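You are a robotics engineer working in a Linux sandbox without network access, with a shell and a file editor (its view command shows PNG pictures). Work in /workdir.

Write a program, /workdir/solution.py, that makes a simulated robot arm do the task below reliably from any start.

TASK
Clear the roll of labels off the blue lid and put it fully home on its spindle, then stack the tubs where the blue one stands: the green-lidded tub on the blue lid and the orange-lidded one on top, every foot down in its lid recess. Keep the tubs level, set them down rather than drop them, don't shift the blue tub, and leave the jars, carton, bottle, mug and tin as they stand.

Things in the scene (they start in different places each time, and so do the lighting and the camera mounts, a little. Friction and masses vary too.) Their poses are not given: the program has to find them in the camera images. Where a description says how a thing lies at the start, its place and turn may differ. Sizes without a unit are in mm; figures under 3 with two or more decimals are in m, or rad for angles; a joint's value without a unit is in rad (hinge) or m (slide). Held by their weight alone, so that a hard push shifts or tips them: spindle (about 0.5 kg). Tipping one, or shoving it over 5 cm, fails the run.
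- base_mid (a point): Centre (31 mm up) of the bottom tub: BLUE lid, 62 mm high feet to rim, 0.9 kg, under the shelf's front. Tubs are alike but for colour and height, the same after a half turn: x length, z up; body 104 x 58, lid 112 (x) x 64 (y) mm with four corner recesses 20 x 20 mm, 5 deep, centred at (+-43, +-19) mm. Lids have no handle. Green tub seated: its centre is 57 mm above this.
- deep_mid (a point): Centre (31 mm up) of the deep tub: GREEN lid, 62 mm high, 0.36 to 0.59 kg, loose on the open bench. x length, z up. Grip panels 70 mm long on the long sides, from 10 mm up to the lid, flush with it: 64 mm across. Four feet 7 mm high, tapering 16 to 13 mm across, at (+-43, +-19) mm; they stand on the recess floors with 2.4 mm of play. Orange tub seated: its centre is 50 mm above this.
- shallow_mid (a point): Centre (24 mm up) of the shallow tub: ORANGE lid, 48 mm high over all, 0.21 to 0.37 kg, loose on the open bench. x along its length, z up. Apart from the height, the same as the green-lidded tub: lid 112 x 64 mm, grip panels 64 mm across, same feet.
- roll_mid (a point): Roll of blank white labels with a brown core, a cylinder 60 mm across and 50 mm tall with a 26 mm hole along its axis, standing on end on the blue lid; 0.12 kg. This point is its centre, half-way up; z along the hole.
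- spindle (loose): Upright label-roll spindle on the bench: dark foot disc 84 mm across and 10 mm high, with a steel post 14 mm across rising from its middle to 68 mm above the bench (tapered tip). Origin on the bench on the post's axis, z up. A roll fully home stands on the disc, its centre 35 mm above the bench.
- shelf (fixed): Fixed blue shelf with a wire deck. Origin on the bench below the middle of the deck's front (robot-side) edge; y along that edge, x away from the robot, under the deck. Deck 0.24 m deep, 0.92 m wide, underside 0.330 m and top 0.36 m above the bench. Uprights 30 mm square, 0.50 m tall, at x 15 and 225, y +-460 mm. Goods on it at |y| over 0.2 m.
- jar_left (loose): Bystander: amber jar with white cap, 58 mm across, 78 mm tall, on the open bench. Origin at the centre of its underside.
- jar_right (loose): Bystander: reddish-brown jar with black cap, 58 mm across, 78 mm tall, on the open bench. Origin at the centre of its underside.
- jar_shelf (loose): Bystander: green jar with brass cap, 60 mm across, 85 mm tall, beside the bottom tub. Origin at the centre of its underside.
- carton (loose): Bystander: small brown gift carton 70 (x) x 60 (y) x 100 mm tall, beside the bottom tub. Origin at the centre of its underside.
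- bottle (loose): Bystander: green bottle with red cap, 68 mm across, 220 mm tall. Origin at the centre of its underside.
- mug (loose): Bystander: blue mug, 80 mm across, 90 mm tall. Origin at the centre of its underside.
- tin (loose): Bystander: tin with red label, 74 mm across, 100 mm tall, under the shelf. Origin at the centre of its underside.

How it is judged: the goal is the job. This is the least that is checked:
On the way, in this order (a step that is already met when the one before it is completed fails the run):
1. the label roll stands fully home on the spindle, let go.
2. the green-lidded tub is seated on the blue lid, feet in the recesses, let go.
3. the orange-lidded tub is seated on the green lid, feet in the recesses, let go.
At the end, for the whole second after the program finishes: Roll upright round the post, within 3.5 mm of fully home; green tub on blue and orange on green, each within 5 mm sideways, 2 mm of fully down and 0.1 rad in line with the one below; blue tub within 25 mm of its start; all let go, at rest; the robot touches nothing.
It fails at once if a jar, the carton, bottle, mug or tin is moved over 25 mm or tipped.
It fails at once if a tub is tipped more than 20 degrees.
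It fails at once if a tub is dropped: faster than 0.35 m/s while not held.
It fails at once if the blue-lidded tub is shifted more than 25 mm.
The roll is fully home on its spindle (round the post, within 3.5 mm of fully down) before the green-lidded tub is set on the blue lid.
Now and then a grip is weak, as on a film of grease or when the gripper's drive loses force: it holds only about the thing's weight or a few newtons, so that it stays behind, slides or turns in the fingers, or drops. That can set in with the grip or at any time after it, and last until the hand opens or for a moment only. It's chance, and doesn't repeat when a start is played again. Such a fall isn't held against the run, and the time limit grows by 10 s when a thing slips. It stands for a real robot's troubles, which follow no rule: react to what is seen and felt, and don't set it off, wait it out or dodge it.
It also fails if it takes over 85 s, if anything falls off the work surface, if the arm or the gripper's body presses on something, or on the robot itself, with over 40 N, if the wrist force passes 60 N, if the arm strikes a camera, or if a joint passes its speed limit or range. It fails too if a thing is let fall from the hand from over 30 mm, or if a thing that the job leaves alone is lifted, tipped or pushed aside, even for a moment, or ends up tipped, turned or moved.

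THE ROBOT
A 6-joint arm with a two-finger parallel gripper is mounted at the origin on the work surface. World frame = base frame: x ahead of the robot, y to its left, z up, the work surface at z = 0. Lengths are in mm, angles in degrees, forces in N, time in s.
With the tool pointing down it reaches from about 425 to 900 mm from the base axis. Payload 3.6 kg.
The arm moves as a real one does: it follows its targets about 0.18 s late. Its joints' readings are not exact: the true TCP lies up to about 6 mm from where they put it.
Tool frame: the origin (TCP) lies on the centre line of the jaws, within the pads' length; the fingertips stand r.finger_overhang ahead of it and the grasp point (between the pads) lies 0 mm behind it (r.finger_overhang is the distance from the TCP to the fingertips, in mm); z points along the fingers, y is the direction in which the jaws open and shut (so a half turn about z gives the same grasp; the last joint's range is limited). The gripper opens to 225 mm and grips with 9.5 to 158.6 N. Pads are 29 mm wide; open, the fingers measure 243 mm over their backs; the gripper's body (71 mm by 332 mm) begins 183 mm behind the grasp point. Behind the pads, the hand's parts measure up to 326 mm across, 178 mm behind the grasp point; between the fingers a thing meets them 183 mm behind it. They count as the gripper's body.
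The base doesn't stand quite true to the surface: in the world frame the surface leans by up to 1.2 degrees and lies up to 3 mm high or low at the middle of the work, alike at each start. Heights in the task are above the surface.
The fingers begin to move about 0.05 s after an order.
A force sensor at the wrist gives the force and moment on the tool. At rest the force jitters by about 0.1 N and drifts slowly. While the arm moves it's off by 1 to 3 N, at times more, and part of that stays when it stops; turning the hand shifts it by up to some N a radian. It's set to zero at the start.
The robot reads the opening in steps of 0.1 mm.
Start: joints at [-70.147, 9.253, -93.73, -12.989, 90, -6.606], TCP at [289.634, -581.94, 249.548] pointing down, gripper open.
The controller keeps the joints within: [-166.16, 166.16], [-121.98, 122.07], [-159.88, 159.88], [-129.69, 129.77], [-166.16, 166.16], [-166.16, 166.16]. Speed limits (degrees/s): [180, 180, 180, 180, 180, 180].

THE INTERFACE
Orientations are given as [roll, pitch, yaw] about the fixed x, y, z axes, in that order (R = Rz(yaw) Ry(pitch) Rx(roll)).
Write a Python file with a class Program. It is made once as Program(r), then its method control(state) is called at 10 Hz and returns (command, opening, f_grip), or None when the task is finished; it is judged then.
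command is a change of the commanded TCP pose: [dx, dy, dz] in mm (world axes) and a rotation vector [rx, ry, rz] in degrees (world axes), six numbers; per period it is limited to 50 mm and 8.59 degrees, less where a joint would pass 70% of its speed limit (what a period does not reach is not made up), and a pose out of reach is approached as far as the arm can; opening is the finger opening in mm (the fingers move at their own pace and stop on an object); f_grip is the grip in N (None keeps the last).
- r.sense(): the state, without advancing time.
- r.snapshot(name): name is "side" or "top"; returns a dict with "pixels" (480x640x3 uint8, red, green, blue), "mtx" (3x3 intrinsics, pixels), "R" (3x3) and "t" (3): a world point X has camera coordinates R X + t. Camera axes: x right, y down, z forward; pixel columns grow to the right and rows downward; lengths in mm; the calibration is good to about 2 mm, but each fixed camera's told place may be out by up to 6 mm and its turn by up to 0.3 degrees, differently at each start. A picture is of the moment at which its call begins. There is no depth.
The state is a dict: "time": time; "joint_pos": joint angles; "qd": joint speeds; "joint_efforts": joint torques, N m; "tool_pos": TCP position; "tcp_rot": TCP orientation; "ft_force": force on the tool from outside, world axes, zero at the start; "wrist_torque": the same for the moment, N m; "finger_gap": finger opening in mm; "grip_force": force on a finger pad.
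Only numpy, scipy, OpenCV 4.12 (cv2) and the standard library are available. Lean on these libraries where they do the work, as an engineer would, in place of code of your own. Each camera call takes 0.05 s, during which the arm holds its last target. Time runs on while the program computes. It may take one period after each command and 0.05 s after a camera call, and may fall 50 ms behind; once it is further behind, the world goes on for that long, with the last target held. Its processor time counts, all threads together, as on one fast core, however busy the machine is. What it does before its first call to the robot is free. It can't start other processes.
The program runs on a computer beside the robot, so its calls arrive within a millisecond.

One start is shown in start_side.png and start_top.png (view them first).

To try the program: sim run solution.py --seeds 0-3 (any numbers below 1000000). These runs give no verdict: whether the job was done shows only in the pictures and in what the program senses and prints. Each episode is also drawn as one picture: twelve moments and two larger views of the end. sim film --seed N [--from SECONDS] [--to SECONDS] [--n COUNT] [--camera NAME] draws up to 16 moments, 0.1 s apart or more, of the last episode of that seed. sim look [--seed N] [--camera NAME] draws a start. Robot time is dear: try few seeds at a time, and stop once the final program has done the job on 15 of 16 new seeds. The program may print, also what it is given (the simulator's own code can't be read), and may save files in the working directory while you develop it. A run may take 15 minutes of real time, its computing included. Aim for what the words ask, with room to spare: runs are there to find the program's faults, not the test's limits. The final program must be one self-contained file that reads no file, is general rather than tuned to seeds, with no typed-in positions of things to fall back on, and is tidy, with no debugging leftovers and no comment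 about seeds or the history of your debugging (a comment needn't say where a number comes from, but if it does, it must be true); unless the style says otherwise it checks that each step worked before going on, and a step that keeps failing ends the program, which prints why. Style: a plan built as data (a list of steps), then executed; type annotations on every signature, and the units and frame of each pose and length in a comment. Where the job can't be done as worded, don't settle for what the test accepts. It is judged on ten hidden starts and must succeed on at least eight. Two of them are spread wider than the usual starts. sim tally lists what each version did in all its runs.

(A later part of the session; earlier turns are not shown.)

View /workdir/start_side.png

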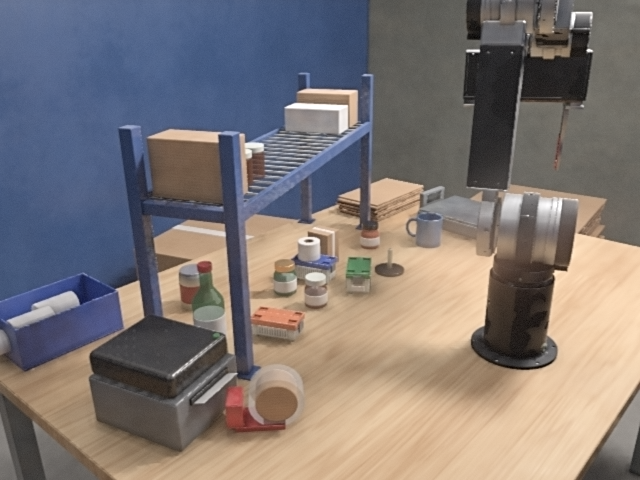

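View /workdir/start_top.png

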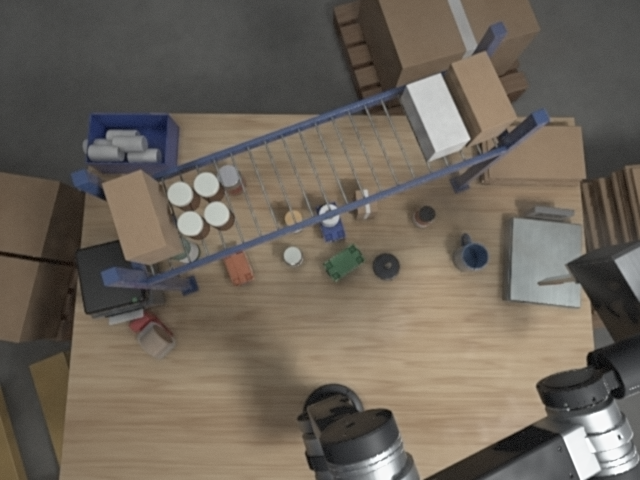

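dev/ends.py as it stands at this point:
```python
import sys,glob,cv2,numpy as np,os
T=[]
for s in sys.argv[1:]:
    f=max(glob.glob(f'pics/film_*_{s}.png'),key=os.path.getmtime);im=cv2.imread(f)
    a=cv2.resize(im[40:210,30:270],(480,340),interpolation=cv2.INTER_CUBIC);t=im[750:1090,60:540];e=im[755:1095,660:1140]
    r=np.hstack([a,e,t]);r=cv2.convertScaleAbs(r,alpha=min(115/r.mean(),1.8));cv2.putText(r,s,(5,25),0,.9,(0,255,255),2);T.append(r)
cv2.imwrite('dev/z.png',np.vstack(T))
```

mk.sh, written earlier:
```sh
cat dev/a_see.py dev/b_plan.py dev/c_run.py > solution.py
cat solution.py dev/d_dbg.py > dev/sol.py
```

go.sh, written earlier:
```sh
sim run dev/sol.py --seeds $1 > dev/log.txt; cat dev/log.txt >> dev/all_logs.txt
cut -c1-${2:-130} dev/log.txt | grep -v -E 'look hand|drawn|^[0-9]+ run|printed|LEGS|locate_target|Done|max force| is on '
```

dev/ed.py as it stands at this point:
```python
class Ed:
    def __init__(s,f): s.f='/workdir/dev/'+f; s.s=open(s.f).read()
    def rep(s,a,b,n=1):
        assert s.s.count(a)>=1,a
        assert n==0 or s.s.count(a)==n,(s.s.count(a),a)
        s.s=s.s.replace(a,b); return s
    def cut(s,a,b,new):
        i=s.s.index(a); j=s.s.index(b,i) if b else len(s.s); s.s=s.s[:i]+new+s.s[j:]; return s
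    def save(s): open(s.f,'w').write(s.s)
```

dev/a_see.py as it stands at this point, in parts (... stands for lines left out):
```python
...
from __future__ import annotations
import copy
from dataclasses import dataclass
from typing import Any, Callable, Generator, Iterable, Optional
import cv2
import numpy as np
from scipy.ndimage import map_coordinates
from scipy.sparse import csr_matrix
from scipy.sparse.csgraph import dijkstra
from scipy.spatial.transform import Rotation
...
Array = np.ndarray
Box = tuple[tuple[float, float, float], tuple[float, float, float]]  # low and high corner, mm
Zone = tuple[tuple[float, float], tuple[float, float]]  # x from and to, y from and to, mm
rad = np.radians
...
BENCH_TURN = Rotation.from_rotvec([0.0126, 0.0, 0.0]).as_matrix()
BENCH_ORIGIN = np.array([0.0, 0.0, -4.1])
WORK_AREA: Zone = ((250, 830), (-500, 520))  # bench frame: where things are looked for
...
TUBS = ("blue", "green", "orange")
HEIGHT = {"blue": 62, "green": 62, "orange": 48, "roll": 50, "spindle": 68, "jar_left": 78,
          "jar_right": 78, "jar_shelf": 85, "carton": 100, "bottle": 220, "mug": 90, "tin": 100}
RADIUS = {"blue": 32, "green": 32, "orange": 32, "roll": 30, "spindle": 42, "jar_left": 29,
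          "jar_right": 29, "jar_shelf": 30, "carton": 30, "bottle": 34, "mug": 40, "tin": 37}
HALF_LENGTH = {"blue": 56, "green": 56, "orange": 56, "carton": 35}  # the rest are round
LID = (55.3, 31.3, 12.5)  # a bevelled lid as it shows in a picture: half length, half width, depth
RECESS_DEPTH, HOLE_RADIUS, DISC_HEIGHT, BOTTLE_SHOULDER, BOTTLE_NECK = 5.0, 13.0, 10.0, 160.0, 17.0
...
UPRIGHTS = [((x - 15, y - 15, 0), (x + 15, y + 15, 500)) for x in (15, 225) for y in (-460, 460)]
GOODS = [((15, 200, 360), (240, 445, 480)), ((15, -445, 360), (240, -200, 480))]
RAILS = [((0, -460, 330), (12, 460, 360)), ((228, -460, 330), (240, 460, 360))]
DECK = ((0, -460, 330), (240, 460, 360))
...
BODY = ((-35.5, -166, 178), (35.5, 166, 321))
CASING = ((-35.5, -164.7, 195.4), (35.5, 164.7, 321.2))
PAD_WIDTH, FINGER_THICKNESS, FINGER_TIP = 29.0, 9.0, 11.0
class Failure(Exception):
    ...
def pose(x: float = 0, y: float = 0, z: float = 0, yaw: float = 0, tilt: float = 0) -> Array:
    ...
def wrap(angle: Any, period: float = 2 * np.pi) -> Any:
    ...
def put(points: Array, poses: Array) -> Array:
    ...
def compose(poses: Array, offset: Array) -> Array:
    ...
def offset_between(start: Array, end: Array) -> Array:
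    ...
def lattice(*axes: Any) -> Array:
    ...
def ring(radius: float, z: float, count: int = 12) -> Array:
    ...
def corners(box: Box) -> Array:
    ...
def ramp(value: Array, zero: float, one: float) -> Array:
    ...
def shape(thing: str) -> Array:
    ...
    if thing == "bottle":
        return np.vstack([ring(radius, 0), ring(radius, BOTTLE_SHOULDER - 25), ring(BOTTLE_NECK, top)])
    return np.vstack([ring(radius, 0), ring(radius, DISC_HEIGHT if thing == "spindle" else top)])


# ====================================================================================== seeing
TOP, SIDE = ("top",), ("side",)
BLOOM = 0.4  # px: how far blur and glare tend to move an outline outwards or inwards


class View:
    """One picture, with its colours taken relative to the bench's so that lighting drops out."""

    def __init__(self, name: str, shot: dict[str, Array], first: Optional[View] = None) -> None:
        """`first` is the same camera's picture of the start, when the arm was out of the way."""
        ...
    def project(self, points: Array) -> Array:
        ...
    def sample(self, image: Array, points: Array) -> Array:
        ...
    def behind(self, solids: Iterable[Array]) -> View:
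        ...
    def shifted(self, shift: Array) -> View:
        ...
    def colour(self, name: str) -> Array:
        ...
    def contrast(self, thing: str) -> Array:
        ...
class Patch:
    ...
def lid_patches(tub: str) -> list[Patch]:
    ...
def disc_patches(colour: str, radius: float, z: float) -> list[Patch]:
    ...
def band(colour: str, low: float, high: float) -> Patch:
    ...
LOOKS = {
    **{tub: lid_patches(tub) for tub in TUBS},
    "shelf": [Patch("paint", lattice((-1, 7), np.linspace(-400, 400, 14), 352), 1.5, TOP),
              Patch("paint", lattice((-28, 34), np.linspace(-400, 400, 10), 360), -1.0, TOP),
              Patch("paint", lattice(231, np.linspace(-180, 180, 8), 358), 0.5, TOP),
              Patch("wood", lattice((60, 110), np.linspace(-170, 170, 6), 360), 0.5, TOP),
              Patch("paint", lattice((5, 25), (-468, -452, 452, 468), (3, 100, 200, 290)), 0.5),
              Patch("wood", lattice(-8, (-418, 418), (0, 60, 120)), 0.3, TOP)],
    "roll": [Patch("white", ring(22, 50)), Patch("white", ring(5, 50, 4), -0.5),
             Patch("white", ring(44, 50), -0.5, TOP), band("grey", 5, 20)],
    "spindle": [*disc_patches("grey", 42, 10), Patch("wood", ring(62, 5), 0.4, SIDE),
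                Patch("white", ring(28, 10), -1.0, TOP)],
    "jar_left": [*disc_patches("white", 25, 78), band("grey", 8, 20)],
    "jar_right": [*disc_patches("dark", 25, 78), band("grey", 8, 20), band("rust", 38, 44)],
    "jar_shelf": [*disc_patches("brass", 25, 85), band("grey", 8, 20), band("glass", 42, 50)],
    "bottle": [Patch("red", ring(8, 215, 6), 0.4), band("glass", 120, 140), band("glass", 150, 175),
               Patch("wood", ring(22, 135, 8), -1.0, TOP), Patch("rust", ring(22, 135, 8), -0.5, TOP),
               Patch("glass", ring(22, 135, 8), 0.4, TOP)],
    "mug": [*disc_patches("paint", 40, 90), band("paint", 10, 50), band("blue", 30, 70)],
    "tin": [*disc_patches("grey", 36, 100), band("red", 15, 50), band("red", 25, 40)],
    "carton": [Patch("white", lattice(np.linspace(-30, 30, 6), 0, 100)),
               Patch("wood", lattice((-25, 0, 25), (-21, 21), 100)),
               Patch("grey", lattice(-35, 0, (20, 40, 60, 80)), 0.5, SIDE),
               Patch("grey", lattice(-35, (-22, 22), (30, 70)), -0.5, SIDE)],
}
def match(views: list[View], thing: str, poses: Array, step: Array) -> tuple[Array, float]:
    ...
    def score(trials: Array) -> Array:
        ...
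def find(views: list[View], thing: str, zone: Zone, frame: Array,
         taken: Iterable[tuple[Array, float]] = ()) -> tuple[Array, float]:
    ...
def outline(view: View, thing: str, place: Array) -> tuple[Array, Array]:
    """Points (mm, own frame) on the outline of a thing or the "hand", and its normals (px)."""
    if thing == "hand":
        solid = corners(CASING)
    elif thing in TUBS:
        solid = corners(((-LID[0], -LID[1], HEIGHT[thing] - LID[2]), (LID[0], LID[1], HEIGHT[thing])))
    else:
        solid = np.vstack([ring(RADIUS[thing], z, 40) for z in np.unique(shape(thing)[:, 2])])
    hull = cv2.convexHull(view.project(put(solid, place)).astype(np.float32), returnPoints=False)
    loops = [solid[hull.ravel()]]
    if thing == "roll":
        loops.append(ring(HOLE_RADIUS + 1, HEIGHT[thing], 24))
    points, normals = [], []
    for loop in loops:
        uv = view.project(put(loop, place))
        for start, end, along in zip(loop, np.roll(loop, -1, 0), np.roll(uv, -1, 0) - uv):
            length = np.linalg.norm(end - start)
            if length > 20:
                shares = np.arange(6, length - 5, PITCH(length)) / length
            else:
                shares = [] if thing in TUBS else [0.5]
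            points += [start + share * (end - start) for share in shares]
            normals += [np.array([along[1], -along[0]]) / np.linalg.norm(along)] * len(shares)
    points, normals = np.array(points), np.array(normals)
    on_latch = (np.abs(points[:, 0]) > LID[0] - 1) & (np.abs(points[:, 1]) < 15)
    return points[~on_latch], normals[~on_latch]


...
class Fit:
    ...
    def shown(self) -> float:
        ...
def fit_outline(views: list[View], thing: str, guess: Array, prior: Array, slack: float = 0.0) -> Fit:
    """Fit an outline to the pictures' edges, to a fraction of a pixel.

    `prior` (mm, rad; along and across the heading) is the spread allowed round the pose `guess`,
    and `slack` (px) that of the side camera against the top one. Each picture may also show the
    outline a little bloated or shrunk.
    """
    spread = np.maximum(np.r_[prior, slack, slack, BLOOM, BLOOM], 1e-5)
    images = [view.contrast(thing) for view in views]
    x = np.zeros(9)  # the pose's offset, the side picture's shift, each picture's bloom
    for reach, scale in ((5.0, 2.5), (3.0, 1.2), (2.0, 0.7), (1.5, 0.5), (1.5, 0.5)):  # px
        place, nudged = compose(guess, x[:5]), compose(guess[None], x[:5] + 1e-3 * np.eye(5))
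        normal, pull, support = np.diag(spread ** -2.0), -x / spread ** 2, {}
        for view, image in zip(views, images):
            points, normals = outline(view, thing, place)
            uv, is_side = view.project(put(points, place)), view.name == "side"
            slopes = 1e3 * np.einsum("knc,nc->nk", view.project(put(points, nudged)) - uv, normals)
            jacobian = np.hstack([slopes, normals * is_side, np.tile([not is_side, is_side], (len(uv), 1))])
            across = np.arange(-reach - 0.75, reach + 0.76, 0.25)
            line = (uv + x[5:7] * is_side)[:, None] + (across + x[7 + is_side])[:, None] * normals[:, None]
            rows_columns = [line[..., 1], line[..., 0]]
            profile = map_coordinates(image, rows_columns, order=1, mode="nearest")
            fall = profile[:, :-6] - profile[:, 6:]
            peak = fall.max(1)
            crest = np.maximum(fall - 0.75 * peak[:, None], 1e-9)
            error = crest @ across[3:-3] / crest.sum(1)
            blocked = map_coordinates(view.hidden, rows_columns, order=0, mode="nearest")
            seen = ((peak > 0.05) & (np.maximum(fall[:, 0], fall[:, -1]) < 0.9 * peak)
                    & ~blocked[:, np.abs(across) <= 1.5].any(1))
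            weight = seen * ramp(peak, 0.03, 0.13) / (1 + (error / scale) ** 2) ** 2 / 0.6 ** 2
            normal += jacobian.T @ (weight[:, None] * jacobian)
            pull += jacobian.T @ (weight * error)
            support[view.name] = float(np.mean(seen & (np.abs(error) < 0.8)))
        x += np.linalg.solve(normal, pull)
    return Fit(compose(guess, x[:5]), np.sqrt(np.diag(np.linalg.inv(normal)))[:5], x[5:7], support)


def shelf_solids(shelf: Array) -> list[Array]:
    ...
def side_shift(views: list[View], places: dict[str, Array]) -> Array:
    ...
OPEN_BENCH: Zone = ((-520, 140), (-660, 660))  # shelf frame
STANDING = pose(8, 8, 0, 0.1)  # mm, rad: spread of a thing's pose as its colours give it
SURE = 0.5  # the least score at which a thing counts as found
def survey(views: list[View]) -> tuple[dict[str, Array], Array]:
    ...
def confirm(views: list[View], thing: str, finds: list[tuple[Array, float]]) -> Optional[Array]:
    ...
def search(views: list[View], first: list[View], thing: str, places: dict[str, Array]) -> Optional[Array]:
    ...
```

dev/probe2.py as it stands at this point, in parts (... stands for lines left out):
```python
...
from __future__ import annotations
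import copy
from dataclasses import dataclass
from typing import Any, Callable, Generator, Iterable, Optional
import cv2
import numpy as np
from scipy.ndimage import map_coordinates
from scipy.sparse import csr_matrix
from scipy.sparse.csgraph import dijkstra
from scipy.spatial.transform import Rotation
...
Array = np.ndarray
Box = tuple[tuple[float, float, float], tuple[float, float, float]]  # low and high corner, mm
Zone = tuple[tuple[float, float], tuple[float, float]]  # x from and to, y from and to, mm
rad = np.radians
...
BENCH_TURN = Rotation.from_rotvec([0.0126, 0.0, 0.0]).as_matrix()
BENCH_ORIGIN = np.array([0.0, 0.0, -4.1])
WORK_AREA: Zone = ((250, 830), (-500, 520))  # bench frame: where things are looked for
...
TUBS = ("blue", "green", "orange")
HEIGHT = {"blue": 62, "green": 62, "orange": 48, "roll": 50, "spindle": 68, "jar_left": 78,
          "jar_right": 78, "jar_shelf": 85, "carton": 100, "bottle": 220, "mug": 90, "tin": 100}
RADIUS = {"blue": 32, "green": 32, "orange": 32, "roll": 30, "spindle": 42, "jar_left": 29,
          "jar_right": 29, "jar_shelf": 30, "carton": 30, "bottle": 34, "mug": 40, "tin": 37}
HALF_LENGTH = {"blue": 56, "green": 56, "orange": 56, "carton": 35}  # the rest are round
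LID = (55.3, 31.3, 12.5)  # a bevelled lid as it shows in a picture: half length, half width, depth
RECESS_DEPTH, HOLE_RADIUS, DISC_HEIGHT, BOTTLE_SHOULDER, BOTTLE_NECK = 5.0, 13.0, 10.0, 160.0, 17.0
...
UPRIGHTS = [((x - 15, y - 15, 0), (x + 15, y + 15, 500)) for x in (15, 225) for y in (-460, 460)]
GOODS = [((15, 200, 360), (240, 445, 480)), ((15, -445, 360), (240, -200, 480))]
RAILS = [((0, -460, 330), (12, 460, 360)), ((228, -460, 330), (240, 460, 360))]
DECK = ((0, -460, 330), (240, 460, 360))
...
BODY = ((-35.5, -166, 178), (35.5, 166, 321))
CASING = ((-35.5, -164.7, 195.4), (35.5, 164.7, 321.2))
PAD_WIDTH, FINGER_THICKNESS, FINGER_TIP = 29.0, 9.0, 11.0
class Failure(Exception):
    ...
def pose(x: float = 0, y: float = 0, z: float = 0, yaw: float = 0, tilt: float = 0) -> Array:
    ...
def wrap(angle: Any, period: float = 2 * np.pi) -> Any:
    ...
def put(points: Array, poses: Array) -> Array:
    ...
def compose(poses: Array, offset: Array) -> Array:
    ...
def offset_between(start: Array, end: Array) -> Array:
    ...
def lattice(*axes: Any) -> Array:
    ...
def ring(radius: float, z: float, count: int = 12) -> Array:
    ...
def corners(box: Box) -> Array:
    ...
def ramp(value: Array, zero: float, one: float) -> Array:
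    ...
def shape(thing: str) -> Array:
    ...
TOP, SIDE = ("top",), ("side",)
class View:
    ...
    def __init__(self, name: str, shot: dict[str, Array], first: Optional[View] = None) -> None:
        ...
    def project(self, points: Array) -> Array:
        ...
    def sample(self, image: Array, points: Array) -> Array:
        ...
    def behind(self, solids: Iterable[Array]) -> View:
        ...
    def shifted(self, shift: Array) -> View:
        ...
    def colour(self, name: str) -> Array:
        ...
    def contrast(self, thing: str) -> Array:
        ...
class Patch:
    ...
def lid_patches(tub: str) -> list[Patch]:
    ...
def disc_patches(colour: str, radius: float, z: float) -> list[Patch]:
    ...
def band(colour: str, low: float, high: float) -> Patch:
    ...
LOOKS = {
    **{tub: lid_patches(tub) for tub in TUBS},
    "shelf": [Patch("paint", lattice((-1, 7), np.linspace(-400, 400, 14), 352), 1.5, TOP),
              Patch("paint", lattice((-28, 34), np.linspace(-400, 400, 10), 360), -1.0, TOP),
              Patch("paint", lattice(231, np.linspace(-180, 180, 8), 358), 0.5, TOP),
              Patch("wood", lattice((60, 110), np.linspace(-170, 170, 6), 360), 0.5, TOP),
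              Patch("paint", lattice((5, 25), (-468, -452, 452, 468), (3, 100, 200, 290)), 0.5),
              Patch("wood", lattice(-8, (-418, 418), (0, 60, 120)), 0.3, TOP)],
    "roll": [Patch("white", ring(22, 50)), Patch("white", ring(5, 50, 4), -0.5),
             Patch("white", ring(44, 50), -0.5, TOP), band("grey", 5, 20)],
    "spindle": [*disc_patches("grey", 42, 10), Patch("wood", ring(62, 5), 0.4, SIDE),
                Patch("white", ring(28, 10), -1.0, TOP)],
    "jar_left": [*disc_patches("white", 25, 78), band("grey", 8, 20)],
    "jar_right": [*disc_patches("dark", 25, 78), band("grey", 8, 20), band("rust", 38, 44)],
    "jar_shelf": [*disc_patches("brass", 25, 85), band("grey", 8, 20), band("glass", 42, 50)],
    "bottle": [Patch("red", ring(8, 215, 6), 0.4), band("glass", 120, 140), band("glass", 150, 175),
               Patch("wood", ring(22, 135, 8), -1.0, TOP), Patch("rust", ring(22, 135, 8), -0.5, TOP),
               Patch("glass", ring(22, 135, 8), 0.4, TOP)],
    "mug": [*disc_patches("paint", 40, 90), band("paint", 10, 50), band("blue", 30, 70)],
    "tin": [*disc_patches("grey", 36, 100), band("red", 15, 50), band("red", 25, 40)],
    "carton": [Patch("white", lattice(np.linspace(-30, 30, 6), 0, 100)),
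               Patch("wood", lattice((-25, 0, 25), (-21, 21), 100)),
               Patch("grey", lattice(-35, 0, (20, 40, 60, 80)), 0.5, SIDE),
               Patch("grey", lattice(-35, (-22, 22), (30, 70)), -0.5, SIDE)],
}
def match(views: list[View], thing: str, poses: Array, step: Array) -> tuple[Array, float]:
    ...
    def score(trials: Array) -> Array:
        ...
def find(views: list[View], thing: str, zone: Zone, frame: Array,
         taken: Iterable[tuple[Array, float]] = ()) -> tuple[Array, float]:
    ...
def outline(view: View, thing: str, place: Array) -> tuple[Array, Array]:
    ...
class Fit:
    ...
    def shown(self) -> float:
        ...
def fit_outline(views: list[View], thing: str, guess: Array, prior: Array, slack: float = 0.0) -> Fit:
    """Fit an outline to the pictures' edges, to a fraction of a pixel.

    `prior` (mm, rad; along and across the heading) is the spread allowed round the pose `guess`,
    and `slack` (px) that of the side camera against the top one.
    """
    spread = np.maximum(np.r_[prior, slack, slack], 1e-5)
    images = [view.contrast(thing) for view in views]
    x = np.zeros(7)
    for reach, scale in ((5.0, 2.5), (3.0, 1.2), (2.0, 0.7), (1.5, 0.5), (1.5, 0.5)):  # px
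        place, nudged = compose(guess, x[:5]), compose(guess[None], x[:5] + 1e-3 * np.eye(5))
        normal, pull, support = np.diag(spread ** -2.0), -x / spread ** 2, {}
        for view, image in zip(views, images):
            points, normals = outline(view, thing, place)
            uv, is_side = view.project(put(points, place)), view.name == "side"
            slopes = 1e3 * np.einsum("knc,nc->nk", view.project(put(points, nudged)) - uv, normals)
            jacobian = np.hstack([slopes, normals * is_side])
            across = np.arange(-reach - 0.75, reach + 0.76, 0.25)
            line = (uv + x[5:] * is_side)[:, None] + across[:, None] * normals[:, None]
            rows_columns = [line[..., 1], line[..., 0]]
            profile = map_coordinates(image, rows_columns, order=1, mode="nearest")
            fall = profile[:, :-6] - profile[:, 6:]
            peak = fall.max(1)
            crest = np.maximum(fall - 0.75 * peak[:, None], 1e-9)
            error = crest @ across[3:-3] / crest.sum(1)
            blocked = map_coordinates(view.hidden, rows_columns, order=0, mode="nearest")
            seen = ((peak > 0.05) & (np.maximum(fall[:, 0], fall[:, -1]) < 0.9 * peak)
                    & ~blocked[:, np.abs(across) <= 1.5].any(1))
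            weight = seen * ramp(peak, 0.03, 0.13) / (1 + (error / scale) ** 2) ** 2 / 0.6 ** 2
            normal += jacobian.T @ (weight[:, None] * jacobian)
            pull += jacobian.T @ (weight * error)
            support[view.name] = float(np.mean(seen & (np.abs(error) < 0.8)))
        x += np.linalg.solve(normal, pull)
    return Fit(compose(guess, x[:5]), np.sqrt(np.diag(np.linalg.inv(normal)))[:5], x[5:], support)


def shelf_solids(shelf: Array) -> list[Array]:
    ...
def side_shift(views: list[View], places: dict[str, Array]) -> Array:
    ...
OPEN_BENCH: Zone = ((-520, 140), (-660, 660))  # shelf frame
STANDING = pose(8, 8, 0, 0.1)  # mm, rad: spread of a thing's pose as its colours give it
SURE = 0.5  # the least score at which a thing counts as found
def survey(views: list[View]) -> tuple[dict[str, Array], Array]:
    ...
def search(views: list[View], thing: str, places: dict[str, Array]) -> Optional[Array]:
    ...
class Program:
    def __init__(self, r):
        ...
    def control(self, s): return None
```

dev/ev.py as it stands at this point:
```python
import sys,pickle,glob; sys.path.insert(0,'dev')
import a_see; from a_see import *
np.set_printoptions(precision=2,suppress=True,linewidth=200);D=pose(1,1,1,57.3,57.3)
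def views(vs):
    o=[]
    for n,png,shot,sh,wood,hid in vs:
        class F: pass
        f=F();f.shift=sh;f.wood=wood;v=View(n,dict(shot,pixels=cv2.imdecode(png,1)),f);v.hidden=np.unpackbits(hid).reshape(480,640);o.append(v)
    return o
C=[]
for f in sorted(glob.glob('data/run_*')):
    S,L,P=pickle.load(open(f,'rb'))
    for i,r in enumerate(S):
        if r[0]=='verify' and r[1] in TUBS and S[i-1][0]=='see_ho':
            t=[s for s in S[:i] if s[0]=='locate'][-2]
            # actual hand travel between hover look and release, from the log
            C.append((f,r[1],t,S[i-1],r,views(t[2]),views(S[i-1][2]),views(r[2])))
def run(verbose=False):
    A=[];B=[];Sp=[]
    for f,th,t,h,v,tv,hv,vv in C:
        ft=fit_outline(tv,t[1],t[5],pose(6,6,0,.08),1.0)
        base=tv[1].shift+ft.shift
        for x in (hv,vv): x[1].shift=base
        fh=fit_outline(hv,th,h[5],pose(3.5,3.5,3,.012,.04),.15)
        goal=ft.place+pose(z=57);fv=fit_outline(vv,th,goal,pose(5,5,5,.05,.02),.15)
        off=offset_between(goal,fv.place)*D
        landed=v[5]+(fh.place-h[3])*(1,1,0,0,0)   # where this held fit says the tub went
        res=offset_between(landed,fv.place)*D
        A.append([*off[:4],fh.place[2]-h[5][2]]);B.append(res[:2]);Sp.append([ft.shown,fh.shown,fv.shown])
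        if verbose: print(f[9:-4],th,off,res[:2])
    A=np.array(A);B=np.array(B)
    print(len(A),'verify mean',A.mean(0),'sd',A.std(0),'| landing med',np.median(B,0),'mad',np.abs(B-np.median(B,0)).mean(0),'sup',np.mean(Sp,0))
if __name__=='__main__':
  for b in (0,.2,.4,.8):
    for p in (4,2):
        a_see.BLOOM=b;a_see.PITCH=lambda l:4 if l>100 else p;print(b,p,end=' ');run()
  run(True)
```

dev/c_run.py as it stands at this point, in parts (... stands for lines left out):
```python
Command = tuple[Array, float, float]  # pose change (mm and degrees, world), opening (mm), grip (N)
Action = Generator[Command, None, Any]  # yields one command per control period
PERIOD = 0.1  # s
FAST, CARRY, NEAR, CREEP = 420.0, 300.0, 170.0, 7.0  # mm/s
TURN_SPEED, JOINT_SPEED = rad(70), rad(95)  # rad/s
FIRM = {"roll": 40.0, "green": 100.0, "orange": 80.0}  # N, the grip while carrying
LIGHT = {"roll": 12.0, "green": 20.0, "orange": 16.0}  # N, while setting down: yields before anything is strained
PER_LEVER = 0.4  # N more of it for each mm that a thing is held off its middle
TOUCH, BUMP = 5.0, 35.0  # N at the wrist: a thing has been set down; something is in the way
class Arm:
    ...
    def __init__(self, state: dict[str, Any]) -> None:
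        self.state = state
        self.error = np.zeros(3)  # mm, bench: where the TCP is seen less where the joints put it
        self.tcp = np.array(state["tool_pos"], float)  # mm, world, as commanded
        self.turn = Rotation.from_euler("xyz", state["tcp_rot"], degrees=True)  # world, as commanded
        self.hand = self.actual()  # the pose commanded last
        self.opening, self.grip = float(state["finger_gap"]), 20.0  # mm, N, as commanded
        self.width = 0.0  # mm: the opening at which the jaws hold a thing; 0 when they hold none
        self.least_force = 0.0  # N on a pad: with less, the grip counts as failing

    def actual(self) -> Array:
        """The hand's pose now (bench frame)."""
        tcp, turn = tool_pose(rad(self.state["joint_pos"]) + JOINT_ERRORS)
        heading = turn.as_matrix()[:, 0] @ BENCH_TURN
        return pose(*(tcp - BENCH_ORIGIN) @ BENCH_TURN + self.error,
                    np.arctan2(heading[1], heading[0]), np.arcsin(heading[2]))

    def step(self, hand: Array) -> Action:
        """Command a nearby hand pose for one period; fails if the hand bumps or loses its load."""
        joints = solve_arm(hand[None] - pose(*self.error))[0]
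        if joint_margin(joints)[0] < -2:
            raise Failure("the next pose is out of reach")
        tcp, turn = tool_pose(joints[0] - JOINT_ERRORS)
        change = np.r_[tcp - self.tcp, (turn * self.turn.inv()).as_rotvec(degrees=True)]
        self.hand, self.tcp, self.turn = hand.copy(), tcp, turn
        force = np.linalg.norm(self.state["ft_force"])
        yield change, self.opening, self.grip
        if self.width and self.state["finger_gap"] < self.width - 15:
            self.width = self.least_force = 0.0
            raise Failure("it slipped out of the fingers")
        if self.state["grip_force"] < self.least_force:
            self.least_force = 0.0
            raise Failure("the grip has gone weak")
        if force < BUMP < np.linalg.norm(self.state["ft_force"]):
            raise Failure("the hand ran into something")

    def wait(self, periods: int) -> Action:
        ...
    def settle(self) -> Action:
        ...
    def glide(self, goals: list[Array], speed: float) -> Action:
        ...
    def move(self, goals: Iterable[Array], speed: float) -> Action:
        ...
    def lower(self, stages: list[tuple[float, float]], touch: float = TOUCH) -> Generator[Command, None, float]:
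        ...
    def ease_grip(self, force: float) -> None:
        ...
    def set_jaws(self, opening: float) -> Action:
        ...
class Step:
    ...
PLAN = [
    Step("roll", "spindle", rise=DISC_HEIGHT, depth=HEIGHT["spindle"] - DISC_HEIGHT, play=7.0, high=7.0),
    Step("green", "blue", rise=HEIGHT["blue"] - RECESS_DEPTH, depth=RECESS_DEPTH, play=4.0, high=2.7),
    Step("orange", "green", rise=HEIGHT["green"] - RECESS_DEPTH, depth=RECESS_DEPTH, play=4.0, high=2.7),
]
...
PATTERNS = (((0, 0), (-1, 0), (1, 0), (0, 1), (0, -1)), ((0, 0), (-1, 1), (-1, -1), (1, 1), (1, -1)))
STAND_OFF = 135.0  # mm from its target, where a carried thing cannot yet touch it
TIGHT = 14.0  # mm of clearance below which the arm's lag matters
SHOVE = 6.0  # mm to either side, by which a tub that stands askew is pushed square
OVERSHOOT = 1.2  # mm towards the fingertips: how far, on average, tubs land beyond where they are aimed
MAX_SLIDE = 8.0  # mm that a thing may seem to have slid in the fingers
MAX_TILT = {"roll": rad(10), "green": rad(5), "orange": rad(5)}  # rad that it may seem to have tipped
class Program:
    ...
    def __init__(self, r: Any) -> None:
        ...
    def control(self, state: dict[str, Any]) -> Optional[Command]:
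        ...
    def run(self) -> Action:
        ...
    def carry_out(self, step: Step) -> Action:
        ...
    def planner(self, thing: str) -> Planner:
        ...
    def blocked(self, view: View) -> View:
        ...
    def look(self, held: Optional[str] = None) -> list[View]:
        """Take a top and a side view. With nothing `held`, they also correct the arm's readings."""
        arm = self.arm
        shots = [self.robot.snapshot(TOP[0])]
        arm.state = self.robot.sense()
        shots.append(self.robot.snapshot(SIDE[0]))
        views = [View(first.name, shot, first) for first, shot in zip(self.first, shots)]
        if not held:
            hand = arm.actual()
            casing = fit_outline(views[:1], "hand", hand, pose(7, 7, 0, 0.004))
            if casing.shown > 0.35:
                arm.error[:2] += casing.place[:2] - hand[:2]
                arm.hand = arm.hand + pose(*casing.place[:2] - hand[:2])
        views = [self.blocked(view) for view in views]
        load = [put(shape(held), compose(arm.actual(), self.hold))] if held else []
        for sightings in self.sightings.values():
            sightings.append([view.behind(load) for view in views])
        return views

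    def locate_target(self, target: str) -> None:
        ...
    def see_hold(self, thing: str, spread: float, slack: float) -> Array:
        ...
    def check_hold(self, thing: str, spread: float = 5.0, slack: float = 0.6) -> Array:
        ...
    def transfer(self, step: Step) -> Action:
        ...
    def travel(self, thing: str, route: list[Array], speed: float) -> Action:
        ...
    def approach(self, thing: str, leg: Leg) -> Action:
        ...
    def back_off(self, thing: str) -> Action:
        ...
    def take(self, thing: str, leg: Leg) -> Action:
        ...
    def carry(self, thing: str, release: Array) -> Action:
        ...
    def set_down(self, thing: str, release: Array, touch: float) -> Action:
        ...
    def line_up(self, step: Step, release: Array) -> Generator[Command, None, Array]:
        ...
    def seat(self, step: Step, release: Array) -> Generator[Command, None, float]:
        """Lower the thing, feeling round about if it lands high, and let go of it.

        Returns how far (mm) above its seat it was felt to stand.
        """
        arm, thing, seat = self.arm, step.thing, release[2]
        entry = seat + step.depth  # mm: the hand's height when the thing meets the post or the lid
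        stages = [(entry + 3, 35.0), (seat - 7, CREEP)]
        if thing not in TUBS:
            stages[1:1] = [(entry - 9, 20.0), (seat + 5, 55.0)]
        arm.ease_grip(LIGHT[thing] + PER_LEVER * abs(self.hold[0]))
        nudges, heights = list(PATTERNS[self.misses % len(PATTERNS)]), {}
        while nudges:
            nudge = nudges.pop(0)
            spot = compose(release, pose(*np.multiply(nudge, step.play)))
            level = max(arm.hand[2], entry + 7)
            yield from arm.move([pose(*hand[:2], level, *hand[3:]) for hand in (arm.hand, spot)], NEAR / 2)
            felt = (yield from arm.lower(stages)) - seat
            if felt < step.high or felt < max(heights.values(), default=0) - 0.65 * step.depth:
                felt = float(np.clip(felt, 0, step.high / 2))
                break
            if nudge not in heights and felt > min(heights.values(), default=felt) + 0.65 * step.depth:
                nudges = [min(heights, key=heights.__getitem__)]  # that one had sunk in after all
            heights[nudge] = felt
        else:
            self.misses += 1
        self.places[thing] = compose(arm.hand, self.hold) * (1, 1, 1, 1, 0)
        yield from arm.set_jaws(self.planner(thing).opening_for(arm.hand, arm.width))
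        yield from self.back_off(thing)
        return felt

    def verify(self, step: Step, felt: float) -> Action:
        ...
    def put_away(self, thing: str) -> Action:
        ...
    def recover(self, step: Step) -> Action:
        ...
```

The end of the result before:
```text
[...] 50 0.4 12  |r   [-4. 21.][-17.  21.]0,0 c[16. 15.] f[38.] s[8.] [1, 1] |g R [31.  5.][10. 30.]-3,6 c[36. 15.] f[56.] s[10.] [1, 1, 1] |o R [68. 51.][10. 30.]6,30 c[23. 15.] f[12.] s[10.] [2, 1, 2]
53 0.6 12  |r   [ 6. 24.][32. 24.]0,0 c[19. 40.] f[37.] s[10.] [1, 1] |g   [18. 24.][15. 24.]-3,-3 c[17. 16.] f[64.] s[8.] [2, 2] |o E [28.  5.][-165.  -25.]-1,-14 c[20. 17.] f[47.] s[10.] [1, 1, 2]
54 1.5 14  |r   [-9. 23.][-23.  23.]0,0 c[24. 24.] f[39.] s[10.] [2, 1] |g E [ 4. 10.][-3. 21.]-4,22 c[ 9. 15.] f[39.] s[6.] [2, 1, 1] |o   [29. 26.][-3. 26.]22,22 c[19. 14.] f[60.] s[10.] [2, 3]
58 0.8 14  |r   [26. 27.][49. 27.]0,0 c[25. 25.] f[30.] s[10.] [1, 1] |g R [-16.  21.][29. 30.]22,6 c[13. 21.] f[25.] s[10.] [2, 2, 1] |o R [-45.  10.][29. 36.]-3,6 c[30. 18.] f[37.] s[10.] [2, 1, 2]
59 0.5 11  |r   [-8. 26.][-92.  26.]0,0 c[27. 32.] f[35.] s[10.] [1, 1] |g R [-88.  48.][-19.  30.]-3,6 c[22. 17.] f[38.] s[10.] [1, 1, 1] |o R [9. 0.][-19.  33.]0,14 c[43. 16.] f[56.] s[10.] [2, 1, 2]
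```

```bash
cd /workdir; export OMP_NUM_THREADS=1 OPENBLAS_NUM_THREADS=1; python3 - <<'E'
import sys; sys.path.insert(0,'/workdir/dev')
from ed import Ed
e=Ed('a_see.py')
e.rep(''' Each picture may also show the
    outline a little bloated or shrunk.
''','\n')
e.rep("np.r_[prior, slack, slack, BLOOM, BLOOM], 1e-5)","np.r_[prior, slack, slack], 1e-5)")
e.rep("x = np.zeros(9)  # the pose's offset, the side picture's shift, each picture's bloom","x = np.zeros(7)  # the pose's offset, then the side picture's shift")
e.rep(", np.tile([not is_side, is_side], (len(uv), 1))])","])")
e.rep("line = (uv + x[5:7] * is_side)[:, None] + (across + x[7 + is_side])[:, None] * normals[:, None]","line = (uv + x[5:] * is_side)[:, None] + across[:, None] * normals[:, None]")
e.rep("x[5:7], support","x[5:], support")
e.rep('BLOOM = 0.4  # px: how far blur and glare tend to move an outline outwards or inwards\n','')
e.rep("PITCH(length)","4").rep("PITCH=lambda l:4\n","NC=[0,0]\n")
e.rep("shares = [] if thing in TUBS else [0.5]","shares = np.linspace(0.3, 0.7, NC[0] * (view.name == 'side')) if thing in TUBS else [0.5]\n                if thing in TUBS: start, end = start - NC[1]*np.sign(start)*(1,1,0), end - NC[1]*np.sign(end)*(1,1,0)")
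e.save()
e=Ed('ev.py')
e.cut("  for b in","  run(True)","""  for n,c in ((0,0),(3,0),(3,1),(3,2),(6,0),(6,1),(6,2),(10,1)):
        a_see.NC[:]=n,c;print(n,c,end=' ');run()
""").rep("  run(True)","").save()
E
python3 dev/ev.py
```

```text
0 0 20 verify mean [ 0.6  -0.46 -0.95  0.19 -1.34] sd [1.72 0.97 1.3  0.98 1.49] | landing med [ 0.58 -0.47] mad [1.22 0.74] sup [0.62 0.25 0.57]
3 0 20 verify mean [ 0.93 -0.43 -1.02  0.28 -1.27] sd [2.05 1.05 1.15 0.93 1.46] | landing med [ 0.77 -0.5 ] mad [1.45 0.75] sup [0.62 0.26 0.57]
3 1 20 verify mean [ 1.07 -0.4  -0.99  0.43 -1.26] sd [1.91 1.07 1.22 1.02 1.46] | landing med [ 1.06 -0.58] mad [0.96 0.59] sup [0.62 0.27 0.57]
3 2 20 verify mean [ 1.05 -0.42 -0.93  0.2  -1.27] sd [1.99 1.03 1.16 1.09 1.32] | landing med [ 0.77 -0.5 ] mad [1.08 0.74] sup [0.61 0.26 0.56]
6 0 20 verify mean [ 1.24 -0.36 -1.06  0.43 -1.26] sd [2.33 1.21 1.12 1.09 1.48] | landing med [ 0.54 -0.49] mad [1.51 0.79] sup [0.62 0.27 0.58]
6 1 20 verify mean [ 1.11 -0.35 -0.99  0.57 -1.29] sd [2.32 1.09 1.24 1.06 1.48] | landing med [ 0.78 -0.73] mad [0.83 0.59] sup [0.63 0.28 0.58]
6 2 20 verify mean [ 1.26 -0.39 -0.89  0.25 -1.23] sd [2.32 1.08 1.18 1.15 1.29] | landing med [ 1.26 -0.65] mad [1.2  0.79] sup [0.62 0.27 0.56]
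10 1 20 verify mean [ 1.19 -0.28 -0.93  0.71 -1.24] sd [2.49 1.08 1.23 1.1  1.48] | landing med [ 0.7  -0.75] mad [0.96 0.57] sup [0.63 0.3  0.59]
```

```bash
cd /workdir; export OMP_NUM_THREADS=1 OPENBLAS_NUM_THREADS=1; python3 - <<'E'
import sys; sys.path.insert(0,'/workdir/dev')
from ed import Ed
e=Ed('a_see.py')
e.rep("NC=[0,0]\n","")
e.cut("shares = np.linspace(0.3","            points +=","shares = [] if thing in TUBS else [0.5]\n")
e.save()
e=Ed('c_run.py')
e.rep("felt = float(np.clip(felt, 0, step.high / 2))","felt = float(np.clip(felt, 0, step.high))")
e.rep("""                arm.error[:2] += casing.place[:2] - hand[:2]
                arm.hand = arm.hand + pose(*casing.place[:2] - hand[:2])
""","""                arm.correct(casing.place[:2] - hand[:2], casing.shown ** 4)
""")
e.rep("""        self.tcp = np.array(state["tool_pos"]""","""        self.trust = 0.0  # the summed weight of the sightings behind that
        self.tcp = np.array(state["tool_pos"]""")
e.rep('''    def step(self''','''    def correct(self, off: Array, weight: float) -> None:
        """Take in a sighting of the hand `off` (x, y; mm, bench) from where it was thought to be."""
        self.trust = self.trust / 2 + weight
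        change = pose(*off * weight / self.trust)
        self.error, self.hand = self.error + change[:3], self.hand + change

    def step(self''')
e.save()
E
sh dev/mk.sh; sh dev/go.sh 13,16,17,18 | grep -v see_hold; python3 dev/ends.py 13 16 17 18
```

View /workdir/dev/z.png

```text
seed 13: stopped at 0.10 s: the program stopped with an error, or used up its computing time (0.1 s)
  peaks (forces smoothed over 0.04 s; joint_speed as a share of its limit): {'wrist_N': 0.27, 'joint_speed': 0.0}
    Traceback (most recent call last):
      File "/workdir/dev/sol.py", line 1474, in _control
        c=_ct(self,state)
      File "/workdir/dev/sol.py", line 1146, in control
        return next(self.script, None)
      File "/workdir/dev/sol.py", line 1156, in run
        yield from self.carry_out(step)
      File "/workdir/dev/sol.py", line 1168, in carry_out
        yield from self.transfer(step)
      File "/workdir/dev/sol.py", line 1248, in transfer
        yield from self.approach(thing, legs[0])
      File "/workdir/dev/sol.py", line 1280, in approach
        yield from self.travel(thing, planner.route(arm.hand, above, max(arm.opening, 100.0)), FAST)
      File "/workdir/dev/sol.py", line 1271, in travel
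        yield from self.arm.wait(tight)
      File "/workdir/dev/sol.py", line 1035, in wait
        for _ in range(periods):
                 ~~~~~^^^^^^^^^
    TypeError: 'numpy.bool' object cannot be interpreted as an integer
seed 16: stopped at 0.10 s: the program stopped with an error, or used up its computing time (0.1 s)
  peaks (forces smoothed over 0.04 s; joint_speed as a share of its limit): {'wrist_N': 0.27, 'joint_speed': 0.0}
    Traceback (most recent call last):
      File "/workdir/dev/sol.py", line 1474, in _control
        c=_ct(self,state)
      File "/workdir/dev/sol.py", line 1146, in control
        return next(self.script, None)
      File "/workdir/dev/sol.py", line 1156, in run
        yield from self.carry_out(step)
      File "/workdir/dev/sol.py", line 1168, in carry_out
        yield from self.transfer(step)
      File "/workdir/dev/sol.py", line 1248, in transfer
        yield from self.approach(thing, legs[0])
      File "/workdir/dev/sol.py", line 1280, in approach
        yield from self.travel(thing, planner.route(arm.hand, above, max(arm.opening, 100.0)), FAST)
      File "/workdir/dev/sol.py", line 1271, in travel
        yield from self.arm.wait(tight)
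      File "/workdir/dev/sol.py", line 1035, in wait
        for _ in range(periods):
                 ~~~~~^^^^^^^^^
    TypeError: 'numpy.bool' object cannot be interpreted as an integer
seed 17: stopped at 0.10 s: the program stopped with an error, or used up its computing time (0.1 s)
  peaks (forces smoothed over 0.04 s; joint_speed as a share of its limit): {'wrist_N': 0.27, 'joint_speed': 0.0}
    Traceback (most recent call last):
      File "/workdir/dev/sol.py", line 1474, in _control
        c=_ct(self,state)
      File "/workdir/dev/sol.py", line 1146, in control
        return next(self.script, None)
      File "/workdir/dev/sol.py", line 1156, in run
        yield from self.carry_out(step)
      File "/workdir/dev/sol.py", line 1168, in carry_out
        yield from self.transfer(step)
      File "/workdir/dev/sol.py", line 1248, in transfer
        yield from self.approach(thing, legs[0])
      File "/workdir/dev/sol.py", line 1280, in approach
        yield from self.travel(thing, planner.route(arm.hand, above, max(arm.opening, 100.0)), FAST)
      File "/workdir/dev/sol.py", line 1271, in travel
        yield from self.arm.wait(tight)
      File "/workdir/dev/sol.py", line 1035, in wait
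        for _ in range(periods):
                 ~~~~~^^^^^^^^^
    TypeError: 'numpy.bool' object cannot be interpreted as an integer
seed 18: stopped at 0.10 s: the program stopped with an error, or used up its computing time (0.1 s)
  peaks (forces smoothed over 0.04 s; joint_speed as a share of its limit): {'wrist_N': 0.27, 'joint_speed': 0.0}
    Traceback (most recent call last):
      File "/workdir/dev/sol.py", line 1474, in _control
        c=_ct(self,state)
      File "/workdir/dev/sol.py", line 1146, in control
        return next(self.script, None)
      File "/workdir/dev/sol.py", line 1156, in run
        yield from self.carry_out(step)
      File "/workdir/dev/sol.py", line 1168, in carry_out
        yield from self.transfer(step)
      File "/workdir/dev/sol.py", line 1248, in transfer
        yield from self.approach(thing, legs[0])
      File "/workdir/dev/sol.py", line 1280, in approach
        yield from self.travel(thing, planner.route(arm.hand, above, max(arm.opening, 100.0)), FAST)
      File "/workdir/dev/sol.py", line 1271, in travel
        yield from self.arm.wait(tight)
      File "/workdir/dev/sol.py", line 1035, in wait
        for _ in range(periods):
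                 ~~~~~^^^^^^^^^
    TypeError: 'numpy.bool' object cannot be interpreted as an integer
Traceback (most recent call last):
  File "/workdir/dev/ends.py", line 4, in <module>
    f=max(glob.glob(f'pics/film_*_{s}.png'),key=os.path.getmtime);im=cv2.imread(f)
ValueError: max() iterable argument is empty
```

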